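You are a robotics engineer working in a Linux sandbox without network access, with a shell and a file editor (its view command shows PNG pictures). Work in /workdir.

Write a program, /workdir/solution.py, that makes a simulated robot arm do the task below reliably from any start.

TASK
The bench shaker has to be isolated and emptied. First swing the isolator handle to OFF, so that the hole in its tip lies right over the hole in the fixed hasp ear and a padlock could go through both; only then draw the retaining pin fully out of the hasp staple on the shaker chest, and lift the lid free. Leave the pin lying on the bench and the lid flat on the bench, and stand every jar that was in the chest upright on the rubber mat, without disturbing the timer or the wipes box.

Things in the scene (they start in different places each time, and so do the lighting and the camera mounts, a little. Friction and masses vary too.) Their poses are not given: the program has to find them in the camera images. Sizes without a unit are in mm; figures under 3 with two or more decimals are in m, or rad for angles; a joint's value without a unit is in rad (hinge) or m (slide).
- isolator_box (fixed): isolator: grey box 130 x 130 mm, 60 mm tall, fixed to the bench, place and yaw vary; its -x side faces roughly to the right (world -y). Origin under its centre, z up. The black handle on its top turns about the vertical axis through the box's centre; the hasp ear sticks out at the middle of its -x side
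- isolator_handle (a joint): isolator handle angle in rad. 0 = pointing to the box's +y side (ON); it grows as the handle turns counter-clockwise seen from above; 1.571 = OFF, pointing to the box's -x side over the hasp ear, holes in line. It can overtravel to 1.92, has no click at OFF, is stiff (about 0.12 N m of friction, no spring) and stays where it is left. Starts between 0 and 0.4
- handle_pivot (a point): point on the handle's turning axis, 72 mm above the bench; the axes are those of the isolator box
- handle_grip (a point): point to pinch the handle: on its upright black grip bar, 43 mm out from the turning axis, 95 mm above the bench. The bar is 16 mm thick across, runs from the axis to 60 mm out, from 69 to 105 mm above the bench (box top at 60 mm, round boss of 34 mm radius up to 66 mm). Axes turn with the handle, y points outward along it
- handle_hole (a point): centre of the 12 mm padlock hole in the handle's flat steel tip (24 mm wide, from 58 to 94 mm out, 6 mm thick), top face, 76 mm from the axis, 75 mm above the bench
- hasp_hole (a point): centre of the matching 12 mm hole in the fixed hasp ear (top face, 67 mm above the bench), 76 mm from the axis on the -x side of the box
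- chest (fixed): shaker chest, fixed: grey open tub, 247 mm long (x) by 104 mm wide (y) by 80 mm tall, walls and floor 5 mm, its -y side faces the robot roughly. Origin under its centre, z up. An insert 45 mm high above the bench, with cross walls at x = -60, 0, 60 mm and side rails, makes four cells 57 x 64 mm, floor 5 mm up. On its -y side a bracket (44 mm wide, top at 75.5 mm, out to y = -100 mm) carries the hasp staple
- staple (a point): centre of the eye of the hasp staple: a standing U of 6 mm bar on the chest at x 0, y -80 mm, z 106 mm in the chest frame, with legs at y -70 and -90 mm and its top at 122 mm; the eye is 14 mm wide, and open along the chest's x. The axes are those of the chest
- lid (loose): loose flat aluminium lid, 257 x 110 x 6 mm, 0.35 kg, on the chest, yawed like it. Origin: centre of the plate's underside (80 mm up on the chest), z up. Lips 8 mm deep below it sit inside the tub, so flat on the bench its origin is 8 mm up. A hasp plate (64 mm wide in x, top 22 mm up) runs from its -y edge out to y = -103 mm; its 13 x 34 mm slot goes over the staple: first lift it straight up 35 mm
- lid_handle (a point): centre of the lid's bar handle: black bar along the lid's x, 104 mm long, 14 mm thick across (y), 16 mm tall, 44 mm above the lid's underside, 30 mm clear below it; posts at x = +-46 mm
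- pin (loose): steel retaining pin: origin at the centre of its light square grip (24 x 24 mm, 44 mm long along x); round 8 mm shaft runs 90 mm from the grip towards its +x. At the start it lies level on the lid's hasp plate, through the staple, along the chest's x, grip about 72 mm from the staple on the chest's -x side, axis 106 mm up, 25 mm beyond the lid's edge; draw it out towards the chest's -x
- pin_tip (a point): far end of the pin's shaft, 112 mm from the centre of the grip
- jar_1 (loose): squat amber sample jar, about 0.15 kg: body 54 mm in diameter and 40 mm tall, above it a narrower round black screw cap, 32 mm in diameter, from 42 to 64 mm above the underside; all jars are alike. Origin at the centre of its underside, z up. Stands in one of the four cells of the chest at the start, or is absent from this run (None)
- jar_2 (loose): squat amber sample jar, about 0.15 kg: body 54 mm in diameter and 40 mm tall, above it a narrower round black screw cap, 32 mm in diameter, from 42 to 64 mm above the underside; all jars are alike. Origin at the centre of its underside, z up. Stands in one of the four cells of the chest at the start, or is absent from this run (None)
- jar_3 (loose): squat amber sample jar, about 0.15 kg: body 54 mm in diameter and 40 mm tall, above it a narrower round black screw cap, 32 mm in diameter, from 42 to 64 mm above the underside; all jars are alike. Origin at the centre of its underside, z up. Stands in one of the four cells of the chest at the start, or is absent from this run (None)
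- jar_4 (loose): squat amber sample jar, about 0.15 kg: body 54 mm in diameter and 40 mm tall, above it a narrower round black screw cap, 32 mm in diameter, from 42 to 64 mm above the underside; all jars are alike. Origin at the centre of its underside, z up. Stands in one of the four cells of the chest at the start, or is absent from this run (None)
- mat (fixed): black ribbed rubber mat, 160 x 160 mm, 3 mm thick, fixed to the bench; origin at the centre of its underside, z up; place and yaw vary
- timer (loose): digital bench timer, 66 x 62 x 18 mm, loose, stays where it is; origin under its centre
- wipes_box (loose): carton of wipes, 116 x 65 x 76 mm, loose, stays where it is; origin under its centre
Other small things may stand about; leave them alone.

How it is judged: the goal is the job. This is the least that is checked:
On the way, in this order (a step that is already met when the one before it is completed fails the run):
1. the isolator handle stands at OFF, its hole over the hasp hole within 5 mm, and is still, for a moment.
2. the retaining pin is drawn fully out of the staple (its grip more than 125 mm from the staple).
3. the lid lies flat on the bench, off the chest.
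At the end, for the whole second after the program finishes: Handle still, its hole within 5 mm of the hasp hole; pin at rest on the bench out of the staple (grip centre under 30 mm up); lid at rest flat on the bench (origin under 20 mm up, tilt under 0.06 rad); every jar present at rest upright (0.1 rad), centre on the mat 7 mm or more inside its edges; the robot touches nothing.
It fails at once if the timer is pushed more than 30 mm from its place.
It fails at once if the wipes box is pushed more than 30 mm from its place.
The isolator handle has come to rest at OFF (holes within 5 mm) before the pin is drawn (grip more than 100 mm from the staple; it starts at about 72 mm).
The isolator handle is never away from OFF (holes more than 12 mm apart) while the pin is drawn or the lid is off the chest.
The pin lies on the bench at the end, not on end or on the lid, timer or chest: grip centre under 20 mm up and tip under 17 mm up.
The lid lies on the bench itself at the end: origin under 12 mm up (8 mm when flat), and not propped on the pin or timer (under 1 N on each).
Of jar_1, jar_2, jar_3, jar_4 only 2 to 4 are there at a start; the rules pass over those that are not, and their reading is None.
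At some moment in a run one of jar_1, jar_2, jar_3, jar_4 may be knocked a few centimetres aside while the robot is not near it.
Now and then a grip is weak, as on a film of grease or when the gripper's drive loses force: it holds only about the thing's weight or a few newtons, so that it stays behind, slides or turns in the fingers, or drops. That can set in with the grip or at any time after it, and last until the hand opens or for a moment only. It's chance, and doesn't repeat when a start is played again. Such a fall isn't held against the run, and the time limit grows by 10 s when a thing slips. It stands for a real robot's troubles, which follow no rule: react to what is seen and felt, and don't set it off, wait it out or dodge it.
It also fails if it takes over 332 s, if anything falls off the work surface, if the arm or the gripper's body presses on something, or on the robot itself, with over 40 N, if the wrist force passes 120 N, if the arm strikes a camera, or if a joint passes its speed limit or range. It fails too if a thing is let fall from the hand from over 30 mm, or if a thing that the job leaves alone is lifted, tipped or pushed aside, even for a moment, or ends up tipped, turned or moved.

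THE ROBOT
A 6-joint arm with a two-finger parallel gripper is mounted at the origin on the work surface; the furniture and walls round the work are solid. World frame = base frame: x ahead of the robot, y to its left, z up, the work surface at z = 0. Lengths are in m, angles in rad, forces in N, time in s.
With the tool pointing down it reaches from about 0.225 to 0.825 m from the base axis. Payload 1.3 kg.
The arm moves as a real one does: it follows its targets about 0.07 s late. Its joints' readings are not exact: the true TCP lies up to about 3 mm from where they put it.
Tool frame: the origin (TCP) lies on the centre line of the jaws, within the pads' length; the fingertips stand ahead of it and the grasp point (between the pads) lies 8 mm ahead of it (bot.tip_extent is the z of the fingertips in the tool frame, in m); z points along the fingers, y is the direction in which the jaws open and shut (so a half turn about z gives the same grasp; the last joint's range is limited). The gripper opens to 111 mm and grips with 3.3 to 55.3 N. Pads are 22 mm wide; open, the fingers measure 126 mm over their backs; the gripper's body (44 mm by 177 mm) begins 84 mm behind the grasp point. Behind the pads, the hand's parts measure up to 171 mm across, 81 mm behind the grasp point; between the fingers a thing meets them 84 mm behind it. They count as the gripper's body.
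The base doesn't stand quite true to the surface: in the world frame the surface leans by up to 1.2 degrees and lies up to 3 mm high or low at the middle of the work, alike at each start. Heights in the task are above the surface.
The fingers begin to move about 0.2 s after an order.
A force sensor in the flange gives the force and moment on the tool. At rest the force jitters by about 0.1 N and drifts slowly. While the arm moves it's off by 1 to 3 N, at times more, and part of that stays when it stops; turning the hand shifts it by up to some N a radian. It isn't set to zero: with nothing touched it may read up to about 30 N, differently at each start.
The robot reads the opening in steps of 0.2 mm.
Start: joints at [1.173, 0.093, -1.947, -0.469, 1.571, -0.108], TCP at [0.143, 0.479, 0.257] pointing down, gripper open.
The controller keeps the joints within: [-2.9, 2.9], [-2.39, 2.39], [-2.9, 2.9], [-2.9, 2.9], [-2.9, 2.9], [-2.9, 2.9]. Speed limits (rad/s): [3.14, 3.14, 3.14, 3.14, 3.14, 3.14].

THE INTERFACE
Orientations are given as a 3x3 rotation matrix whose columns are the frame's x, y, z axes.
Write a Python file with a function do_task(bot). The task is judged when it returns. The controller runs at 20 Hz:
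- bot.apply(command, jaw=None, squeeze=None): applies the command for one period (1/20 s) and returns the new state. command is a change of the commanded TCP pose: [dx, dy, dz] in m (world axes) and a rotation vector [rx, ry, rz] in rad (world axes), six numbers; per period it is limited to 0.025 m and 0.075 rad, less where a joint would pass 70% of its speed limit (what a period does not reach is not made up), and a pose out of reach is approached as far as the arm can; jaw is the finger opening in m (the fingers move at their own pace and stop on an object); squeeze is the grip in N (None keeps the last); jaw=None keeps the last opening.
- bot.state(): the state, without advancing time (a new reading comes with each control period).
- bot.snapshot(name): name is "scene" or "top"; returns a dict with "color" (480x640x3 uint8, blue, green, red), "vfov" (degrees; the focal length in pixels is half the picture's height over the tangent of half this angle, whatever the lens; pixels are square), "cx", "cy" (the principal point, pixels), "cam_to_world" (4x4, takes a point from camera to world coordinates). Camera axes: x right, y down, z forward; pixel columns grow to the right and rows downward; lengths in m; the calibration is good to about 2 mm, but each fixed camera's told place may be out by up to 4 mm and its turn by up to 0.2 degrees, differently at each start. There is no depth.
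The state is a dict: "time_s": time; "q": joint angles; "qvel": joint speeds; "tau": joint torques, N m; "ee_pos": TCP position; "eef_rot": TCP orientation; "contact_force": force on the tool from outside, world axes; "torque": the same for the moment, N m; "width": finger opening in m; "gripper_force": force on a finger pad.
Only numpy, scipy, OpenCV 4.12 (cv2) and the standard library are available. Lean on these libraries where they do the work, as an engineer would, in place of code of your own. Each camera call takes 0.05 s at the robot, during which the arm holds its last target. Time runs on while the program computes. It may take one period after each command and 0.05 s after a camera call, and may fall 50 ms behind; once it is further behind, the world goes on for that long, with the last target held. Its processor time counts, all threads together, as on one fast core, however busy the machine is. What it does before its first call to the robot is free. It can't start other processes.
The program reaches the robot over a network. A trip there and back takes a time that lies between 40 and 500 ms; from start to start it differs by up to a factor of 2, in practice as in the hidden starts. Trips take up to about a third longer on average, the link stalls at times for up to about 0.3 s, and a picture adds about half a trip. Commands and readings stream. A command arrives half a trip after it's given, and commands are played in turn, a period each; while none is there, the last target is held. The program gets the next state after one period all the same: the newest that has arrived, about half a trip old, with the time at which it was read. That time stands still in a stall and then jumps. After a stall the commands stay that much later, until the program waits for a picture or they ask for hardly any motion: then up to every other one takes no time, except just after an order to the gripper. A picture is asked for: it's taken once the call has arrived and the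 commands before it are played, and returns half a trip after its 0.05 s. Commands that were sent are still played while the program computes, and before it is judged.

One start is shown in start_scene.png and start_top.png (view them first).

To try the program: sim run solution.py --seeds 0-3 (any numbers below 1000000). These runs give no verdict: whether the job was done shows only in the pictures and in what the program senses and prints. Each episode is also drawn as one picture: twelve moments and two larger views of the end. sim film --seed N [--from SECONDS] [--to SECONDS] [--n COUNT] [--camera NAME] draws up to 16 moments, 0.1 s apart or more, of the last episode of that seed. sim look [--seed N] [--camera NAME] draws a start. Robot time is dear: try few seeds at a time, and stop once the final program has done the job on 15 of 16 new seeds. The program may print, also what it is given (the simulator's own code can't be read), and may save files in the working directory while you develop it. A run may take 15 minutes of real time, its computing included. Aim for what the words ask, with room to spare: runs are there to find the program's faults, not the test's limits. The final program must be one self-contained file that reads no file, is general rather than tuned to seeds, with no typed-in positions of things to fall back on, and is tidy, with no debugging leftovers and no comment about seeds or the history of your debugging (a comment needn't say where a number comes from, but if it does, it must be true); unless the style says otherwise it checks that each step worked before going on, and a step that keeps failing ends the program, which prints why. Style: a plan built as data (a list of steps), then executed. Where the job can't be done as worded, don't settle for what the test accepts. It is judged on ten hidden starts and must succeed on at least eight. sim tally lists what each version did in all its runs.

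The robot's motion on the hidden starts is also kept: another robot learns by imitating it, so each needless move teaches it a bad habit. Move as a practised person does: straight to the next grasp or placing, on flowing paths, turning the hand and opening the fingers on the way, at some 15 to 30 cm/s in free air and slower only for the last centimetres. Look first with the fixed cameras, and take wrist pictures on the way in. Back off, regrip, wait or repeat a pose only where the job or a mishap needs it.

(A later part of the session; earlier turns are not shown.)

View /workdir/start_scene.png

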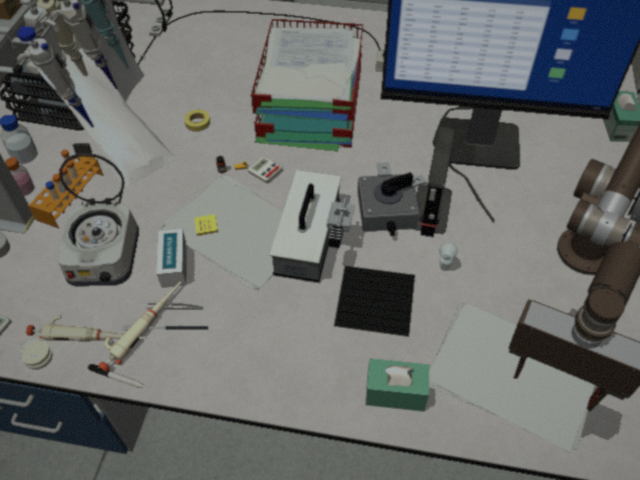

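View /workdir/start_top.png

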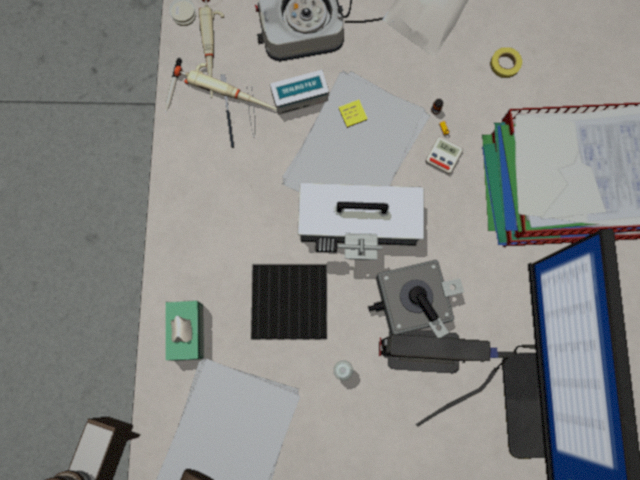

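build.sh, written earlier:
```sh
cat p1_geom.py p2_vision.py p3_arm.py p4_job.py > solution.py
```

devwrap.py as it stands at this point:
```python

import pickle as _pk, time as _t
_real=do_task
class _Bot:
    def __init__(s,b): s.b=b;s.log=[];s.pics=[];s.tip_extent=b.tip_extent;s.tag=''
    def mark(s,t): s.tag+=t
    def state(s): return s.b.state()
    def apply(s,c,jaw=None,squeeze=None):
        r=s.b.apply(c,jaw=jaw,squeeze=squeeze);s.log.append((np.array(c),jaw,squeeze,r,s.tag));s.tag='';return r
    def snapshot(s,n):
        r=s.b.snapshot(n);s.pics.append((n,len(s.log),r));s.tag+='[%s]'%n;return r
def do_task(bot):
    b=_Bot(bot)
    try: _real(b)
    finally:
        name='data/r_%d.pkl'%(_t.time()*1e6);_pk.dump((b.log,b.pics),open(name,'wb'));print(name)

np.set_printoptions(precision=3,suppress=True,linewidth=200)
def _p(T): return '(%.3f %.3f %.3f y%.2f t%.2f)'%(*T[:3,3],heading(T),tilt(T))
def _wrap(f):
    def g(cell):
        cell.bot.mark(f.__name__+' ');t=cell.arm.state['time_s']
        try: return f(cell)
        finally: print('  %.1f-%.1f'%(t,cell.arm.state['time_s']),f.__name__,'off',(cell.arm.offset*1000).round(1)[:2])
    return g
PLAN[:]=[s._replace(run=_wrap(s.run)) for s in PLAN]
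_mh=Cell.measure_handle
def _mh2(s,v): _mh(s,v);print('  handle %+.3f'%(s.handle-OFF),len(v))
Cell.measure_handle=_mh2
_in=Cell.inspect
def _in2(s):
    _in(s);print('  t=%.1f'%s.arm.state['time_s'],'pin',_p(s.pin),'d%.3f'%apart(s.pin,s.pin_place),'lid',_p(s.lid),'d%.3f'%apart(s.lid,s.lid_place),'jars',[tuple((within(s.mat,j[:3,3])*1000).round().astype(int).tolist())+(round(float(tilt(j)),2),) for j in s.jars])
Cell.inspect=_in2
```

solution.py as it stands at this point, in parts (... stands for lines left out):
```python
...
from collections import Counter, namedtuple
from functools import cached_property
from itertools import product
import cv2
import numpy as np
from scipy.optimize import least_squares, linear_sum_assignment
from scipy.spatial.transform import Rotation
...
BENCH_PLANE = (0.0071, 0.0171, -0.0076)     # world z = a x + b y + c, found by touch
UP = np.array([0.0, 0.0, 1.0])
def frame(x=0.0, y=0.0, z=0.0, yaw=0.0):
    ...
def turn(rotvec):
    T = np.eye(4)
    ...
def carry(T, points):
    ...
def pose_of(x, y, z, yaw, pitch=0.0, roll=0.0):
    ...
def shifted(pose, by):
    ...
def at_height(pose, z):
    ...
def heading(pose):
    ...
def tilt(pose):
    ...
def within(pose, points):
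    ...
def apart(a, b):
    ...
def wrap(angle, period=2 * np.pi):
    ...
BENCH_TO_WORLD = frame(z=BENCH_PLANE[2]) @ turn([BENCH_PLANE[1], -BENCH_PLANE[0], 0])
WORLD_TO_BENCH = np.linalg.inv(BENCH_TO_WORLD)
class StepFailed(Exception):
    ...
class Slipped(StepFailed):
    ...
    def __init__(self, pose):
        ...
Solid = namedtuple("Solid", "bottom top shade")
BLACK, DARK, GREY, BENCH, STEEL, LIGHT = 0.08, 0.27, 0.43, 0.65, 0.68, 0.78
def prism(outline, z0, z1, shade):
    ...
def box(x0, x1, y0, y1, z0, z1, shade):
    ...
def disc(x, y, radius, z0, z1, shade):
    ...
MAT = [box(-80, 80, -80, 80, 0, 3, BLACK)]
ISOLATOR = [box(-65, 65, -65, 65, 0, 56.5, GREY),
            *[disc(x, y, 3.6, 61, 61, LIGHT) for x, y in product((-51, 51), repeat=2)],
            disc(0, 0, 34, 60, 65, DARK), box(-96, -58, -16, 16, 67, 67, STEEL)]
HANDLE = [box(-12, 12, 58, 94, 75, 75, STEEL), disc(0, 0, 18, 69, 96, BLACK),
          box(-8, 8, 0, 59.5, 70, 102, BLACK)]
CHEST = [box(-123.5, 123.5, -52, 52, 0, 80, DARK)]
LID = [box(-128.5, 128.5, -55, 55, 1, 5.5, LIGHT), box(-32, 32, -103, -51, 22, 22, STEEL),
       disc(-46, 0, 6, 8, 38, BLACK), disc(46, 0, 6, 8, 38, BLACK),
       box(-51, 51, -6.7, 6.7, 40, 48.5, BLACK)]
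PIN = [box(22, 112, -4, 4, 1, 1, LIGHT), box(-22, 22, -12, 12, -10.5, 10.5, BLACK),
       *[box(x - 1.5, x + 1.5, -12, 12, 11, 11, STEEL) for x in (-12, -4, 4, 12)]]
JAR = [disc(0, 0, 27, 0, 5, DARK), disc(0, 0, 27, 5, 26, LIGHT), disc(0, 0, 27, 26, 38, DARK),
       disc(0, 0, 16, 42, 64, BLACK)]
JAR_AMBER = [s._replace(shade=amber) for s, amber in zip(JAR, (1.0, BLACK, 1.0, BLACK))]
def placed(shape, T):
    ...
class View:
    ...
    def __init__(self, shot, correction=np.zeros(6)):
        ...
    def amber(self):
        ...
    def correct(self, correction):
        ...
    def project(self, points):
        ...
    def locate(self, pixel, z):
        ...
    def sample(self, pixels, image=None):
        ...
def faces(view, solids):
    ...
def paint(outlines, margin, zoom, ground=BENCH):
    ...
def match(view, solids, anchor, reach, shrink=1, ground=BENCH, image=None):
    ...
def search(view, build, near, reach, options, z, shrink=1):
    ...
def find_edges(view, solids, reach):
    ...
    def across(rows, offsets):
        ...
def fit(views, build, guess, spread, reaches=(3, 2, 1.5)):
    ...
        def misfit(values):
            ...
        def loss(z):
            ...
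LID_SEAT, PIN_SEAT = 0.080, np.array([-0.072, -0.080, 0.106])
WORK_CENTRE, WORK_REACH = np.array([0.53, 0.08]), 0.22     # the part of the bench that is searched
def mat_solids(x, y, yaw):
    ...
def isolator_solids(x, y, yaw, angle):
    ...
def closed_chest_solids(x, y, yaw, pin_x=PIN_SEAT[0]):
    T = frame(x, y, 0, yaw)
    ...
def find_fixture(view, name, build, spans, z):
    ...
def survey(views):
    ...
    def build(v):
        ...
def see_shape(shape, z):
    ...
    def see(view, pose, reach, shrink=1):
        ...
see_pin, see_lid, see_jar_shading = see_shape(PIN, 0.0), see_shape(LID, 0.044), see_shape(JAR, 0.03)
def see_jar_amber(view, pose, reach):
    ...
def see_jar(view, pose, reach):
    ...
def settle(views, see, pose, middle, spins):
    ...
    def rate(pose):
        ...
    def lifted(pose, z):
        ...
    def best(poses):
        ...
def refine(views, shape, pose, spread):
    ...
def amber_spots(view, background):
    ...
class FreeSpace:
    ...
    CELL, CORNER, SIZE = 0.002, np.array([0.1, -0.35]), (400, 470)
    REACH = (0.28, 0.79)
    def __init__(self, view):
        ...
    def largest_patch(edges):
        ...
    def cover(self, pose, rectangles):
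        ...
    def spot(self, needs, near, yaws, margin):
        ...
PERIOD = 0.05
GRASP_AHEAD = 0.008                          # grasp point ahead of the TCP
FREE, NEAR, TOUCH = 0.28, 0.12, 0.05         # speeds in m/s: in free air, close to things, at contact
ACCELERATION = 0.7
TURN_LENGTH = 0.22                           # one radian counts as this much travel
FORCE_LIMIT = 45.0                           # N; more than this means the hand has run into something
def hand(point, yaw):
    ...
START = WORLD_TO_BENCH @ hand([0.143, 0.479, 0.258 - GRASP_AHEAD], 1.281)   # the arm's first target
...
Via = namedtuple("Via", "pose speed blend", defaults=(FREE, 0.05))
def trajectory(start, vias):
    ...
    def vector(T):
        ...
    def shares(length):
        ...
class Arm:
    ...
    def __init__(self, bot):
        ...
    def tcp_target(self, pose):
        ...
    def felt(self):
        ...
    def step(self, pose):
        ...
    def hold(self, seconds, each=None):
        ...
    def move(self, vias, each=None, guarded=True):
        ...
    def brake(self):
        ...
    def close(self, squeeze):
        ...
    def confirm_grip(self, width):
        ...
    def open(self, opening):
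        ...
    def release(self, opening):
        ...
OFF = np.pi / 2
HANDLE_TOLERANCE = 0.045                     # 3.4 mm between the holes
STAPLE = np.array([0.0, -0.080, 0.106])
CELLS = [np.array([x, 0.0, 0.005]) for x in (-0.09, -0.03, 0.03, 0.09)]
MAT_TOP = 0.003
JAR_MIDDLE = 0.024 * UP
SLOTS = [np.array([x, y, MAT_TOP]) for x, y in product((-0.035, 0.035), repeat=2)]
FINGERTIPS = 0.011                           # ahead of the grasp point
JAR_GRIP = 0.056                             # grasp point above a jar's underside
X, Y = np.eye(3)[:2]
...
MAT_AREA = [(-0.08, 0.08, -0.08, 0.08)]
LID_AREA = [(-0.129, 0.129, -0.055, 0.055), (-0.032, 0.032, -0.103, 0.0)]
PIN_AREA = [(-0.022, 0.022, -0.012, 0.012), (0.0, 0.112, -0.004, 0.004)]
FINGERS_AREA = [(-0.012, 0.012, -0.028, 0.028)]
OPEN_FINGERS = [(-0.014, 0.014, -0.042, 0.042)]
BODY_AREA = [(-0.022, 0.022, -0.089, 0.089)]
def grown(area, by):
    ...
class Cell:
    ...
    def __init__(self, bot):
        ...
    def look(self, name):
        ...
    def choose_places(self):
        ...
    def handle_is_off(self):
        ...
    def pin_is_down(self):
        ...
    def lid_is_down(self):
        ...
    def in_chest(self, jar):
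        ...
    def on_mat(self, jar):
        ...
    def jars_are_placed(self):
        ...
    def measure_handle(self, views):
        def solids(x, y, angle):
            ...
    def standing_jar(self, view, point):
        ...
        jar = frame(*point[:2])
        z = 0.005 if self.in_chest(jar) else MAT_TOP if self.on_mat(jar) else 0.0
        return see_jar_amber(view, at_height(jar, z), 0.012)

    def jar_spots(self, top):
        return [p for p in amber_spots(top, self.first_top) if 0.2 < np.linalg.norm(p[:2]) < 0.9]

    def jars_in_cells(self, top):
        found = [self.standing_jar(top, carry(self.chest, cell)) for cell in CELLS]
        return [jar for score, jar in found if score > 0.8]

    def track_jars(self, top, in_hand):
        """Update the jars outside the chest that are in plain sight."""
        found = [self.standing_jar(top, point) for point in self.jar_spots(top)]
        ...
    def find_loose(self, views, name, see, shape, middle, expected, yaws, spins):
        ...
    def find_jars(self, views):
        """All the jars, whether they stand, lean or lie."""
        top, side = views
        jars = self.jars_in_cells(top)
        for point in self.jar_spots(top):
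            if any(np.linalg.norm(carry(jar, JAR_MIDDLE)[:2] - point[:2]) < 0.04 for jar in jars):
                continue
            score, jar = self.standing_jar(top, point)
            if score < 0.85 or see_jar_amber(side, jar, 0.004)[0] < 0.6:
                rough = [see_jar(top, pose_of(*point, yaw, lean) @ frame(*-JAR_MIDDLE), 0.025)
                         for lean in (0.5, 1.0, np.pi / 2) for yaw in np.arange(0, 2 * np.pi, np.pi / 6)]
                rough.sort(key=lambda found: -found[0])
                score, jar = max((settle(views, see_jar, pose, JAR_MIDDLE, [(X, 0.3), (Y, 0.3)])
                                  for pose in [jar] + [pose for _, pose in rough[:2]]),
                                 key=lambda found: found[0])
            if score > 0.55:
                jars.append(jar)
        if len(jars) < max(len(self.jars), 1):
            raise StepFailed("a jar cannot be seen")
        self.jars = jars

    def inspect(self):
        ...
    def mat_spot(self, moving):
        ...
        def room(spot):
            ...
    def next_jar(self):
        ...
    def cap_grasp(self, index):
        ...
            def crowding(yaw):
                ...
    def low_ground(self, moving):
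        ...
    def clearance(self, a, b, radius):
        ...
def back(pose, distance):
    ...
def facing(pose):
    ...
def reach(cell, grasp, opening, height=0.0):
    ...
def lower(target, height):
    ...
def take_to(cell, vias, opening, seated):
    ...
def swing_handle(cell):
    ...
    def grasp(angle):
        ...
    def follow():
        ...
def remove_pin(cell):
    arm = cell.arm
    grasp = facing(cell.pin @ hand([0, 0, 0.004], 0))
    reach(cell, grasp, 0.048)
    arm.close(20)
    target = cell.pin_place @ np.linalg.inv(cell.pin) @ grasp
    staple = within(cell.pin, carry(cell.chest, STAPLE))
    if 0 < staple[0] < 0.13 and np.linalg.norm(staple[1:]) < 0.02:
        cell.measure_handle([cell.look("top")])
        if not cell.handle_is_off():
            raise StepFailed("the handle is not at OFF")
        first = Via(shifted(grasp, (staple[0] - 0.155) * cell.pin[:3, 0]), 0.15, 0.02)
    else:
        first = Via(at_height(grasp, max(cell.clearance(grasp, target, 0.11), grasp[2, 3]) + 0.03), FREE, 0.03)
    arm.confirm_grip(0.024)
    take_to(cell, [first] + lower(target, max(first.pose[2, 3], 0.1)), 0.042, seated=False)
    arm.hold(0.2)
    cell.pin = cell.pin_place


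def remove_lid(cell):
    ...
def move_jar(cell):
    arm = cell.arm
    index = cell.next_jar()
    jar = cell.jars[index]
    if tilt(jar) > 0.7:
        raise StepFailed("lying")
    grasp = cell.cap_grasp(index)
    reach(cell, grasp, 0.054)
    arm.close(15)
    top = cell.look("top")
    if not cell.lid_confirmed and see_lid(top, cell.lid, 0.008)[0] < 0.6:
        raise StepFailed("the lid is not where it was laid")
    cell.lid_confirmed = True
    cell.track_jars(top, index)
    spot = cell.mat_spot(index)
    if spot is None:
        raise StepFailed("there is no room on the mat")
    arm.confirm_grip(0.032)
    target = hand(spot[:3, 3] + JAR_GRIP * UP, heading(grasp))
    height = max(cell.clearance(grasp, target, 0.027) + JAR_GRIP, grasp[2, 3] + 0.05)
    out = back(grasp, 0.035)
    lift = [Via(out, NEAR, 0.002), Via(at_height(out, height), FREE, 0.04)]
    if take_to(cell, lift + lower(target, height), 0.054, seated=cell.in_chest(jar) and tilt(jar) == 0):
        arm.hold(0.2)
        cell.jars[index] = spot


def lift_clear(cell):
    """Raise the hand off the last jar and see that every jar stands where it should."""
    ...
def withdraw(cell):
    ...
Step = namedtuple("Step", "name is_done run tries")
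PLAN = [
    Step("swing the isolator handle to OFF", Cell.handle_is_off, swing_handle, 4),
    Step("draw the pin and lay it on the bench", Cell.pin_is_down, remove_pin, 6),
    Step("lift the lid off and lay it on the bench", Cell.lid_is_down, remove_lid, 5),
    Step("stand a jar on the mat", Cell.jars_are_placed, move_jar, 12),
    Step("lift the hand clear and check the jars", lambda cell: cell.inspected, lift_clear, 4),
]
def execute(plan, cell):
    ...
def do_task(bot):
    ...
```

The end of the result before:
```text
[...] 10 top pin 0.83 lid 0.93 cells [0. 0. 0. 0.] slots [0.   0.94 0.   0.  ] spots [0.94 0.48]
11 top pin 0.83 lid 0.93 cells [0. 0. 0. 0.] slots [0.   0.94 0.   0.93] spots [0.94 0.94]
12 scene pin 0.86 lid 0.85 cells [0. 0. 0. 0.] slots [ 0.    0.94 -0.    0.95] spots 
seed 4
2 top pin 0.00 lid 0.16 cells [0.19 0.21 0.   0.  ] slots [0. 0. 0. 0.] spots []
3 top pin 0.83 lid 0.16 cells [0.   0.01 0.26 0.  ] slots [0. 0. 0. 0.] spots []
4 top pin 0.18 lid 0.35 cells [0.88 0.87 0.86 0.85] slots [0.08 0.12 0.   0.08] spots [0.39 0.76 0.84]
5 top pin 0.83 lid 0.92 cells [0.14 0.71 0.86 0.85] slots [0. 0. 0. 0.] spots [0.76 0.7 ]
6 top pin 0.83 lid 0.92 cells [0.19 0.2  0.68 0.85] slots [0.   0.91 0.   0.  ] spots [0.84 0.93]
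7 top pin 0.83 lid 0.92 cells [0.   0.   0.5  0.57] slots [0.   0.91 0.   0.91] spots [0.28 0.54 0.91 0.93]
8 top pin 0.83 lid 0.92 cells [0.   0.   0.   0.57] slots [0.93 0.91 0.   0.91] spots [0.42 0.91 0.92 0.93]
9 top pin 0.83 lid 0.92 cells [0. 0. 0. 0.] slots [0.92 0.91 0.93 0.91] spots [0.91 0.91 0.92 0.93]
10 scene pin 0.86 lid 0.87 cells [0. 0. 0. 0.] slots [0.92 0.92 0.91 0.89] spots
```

```bash
cd /workdir; python3 - <<'E'
t=open('p4_job.py').read()
t=t.replace('''    def jars_in_cells(self, top):
''','''    def jars_in_cells(self, top, least=0.72):
''').replace("return [jar for score, jar in found if score > 0.8]","return [jar for score, jar in found if score > least]").replace("jars = self.jars_in_cells(top)\n        for","jars = self.jars_in_cells(top, 0.82)\n        for")
t=t.replace('''        arm.hold(0.2)
        cell.jars[index] = spot
''','''        cell.jars[index] = spot
        left = sum(cell.in_chest(jar) and tilt(jar) == 0 for jar in cell.jars)
        if len(cell.jars_in_cells(cell.look("top"))) != left:
            raise StepFailed("the chest does not hold the jars it should")
''')
open('p4_job.py','w').write(t)
t=open('devwrap.py').read()
t=t.replace("        r=s.b.apply(c,jaw=jaw,squeeze=squeeze);","""        if jaw==0.0 and not getattr(s,'closed',False): s.n=getattr(s,'n',0)+1;s.k=None
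        s.closed=jaw==0.0
        if s.closed:
            if s.k is None and s.log and s.log[-1][3]['gripper_force']>5: s.k=0;s.w=s.log[-1][3]['width']
            elif s.k is not None: s.k+=1
            for n,d in FAULT:
                if n==s.n and s.k is not None and d<=s.k*0.05<d+0.15: jaw=s.w+0.006;s.tag+='FAULT'
        r=s.b.apply(c,jaw=jaw,squeeze=squeeze);""")
open('devwrap.py','w').write(t)
E
sh build.sh
cat > go.sh <<'E'
#!/bin/bash
# usage: go.sh seeds [faults]
d=dev_$1.py
(cat solution.py; echo "FAULT=[$2]"; cat devwrap.py) > $d
sim run $d --seeds $1 > o_$1.txt 2>&1
rm $d
python3 - o_$1.txt <<'P'
import re,os,sys
t=open(sys.argv[1]).read()
for blk in re.split(r'(?m)^(?=seed \d+:)',t):
    m=re.match(r'seed (\d+):',blk);f=re.search(r'data/r_\d+.pkl',blk)
    if m and f: os.rename(f.group(0),f'data/run{m.group(1)}.pkl')
print(re.sub(r'\s*data/r_\d+.pkl','',t).replace('(forces smoothed over 0.04 s; joint_speed as a share of its limit)',''))
P
rm o_$1.txt
E
./go.sh 5 "(2,0.9),(5,0.9)"; ./go.sh 6 "(3,0.9),(6,1.1)"; ./go.sh 7 "(2,0.15),(6,0.7)"
```

```text
seed 5: stopped at 35.27 s: the arm or the gripper's body pressed on something with over 40 N (arm upper on write_up_bench_c0) (35.27 s, 2.98 s of it while the program computed)
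  peaks : {'wrist_N': 18.44, 'joint_speed': 0.7}
  printed:
      1.1-7.3 swing_handle off [-2.8  4. ]
      handle -0.033 1
      7.3-11.4 remove_pin off [-2.8  4. ]
    draw the pin and lay it on the bench: it slipped out of the fingers
      handle -0.023 2
      t=14.3 pin (0.566 0.334 0.013 y1.62 t0.11) d0.010 lid (0.642 0.057 0.080 y-1.62 t0.00) d0.311 jars []
      14.3-23.5 remove_pin off [-2.8  4. ]
      23.5-27.5 remove_lid off [-2.8  4. ]
    lift the lid off and lay it on the bench: the pin is not where it was laid
      handle -0.016 2
      t=31.3 pin (0.524 0.265 0.019 y1.57 t0.00) d0.089 lid (0.642 0.057 0.080 y-1.62 t0.00) d0.311 jars []
      31.3-35.2 remove_pin off [-2.8  4. ]
seed 5 drawn, picture: /workdir/pics/film_23_5.png
1 run

seed 6: ran (59.11 s, 4.53 s of it while the program computed)
  peaks : {'wrist_N': 28.51, 'joint_speed': 0.4}
  printed:
      0.9-7.2 swing_handle off [-3.8  3.8]
      handle -0.005 1
      7.2-11.5 remove_pin off [-3.8  3.8]
      11.5-16.3 remove_lid off [-3.8  3.8]
    lift the lid off and lay it on the bench: it slipped out of the fingers
      handle -0.002 2
      t=18.9 pin (0.533 0.258 0.009 y1.56 t0.20) d0.064 lid (0.648 0.316 0.000 y-1.66 t0.04) d0.063 jars []
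      18.9-26.6 remove_pin off [-3.8  3.8]
    draw the pin and lay it on the bench: the fingers closed to 11 mm, not 24 mm
      handle -0.005 2
      t=29.7 pin (0.531 0.256 0.009 y1.56 t0.20) d0.068 lid (0.646 0.314 0.000 y-1.66 t0.04) d0.066 jars []
      29.7-33.3 remove_pin off [-3.8  3.8]
    draw the pin and lay it on the bench: the fingers closed to 13 mm, not 24 mm
      handle -0.004 2
      t=36.4 pin (0.531 0.256 0.009 y1.56 t0.20) d0.068 lid (0.646 0.314 0.000 y-1.66 t0.04) d0.066 jars []
      36.4-40.2 remove_pin off [-3.8  3.8]
    draw the pin and lay it on the bench: the fingers closed to 11 mm, not 24 mm
      handle -0.002 2
      t=43.3 pin (0.531 0.256 0.009 y1.56 t0.20) d0.068 lid (0.646 0.314 0.000 y-1.66 t0.04) d0.066 jars []
      43.3-47.0 remove_pin off [-3.8  3.8]
    draw the pin and lay it on the bench: the fingers closed to 11 mm, not 24 mm
      handle -0.004 2
      t=50.2 pin (0.531 0.256 0.009 y1.56 t0.20) d0.068 lid (0.646 0.314 0.000 y-1.66 t0.04) d0.066 jars []
      50.2-54.0 remove_pin off [-3.8  3.8]
    draw the pin and lay it on the bench: the fingers closed to 14 mm, not 24 mm
      handle -0.002 2
      t=57.2 pin (0.531 0.256 0.009 y1.56 t0.20) d0.068 lid (0.646 0.314 0.000 y-1.66 t0.04) d0.066 jars []
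    stopped: could not draw the pin and lay it on the bench in 6 tries: the fingers closed to 14 mm, not 24 mm
seed 6 drawn, picture: /workdir/pics/film_24_6.png
1 run

seed 7: stopped at 18.57 s: the force at the wrist passed 120 N (18.57 s, 1.73 s of it while the program computed)
  peaks : {'wrist_N': 123.83, 'joint_speed': 0.5}
  printed:
      1.1-7.6 swing_handle off [-1.3  2.5]
      handle -0.009 1
      7.6-11.1 remove_pin off [-1.3  2.5]
    draw the pin and lay it on the bench: it slipped out of the fingers
      handle -0.017 2
      t=13.8 pin (0.570 0.178 0.011 y1.58 t0.50) d0.160 lid (0.637 0.063 0.080 y-1.64 t0.00) d0.309 jars []
      13.8-18.5 remove_pin off [-1.3  2.5]
seed 7 drawn, picture: /workdir/pics/film_25_7.png
1 run
```

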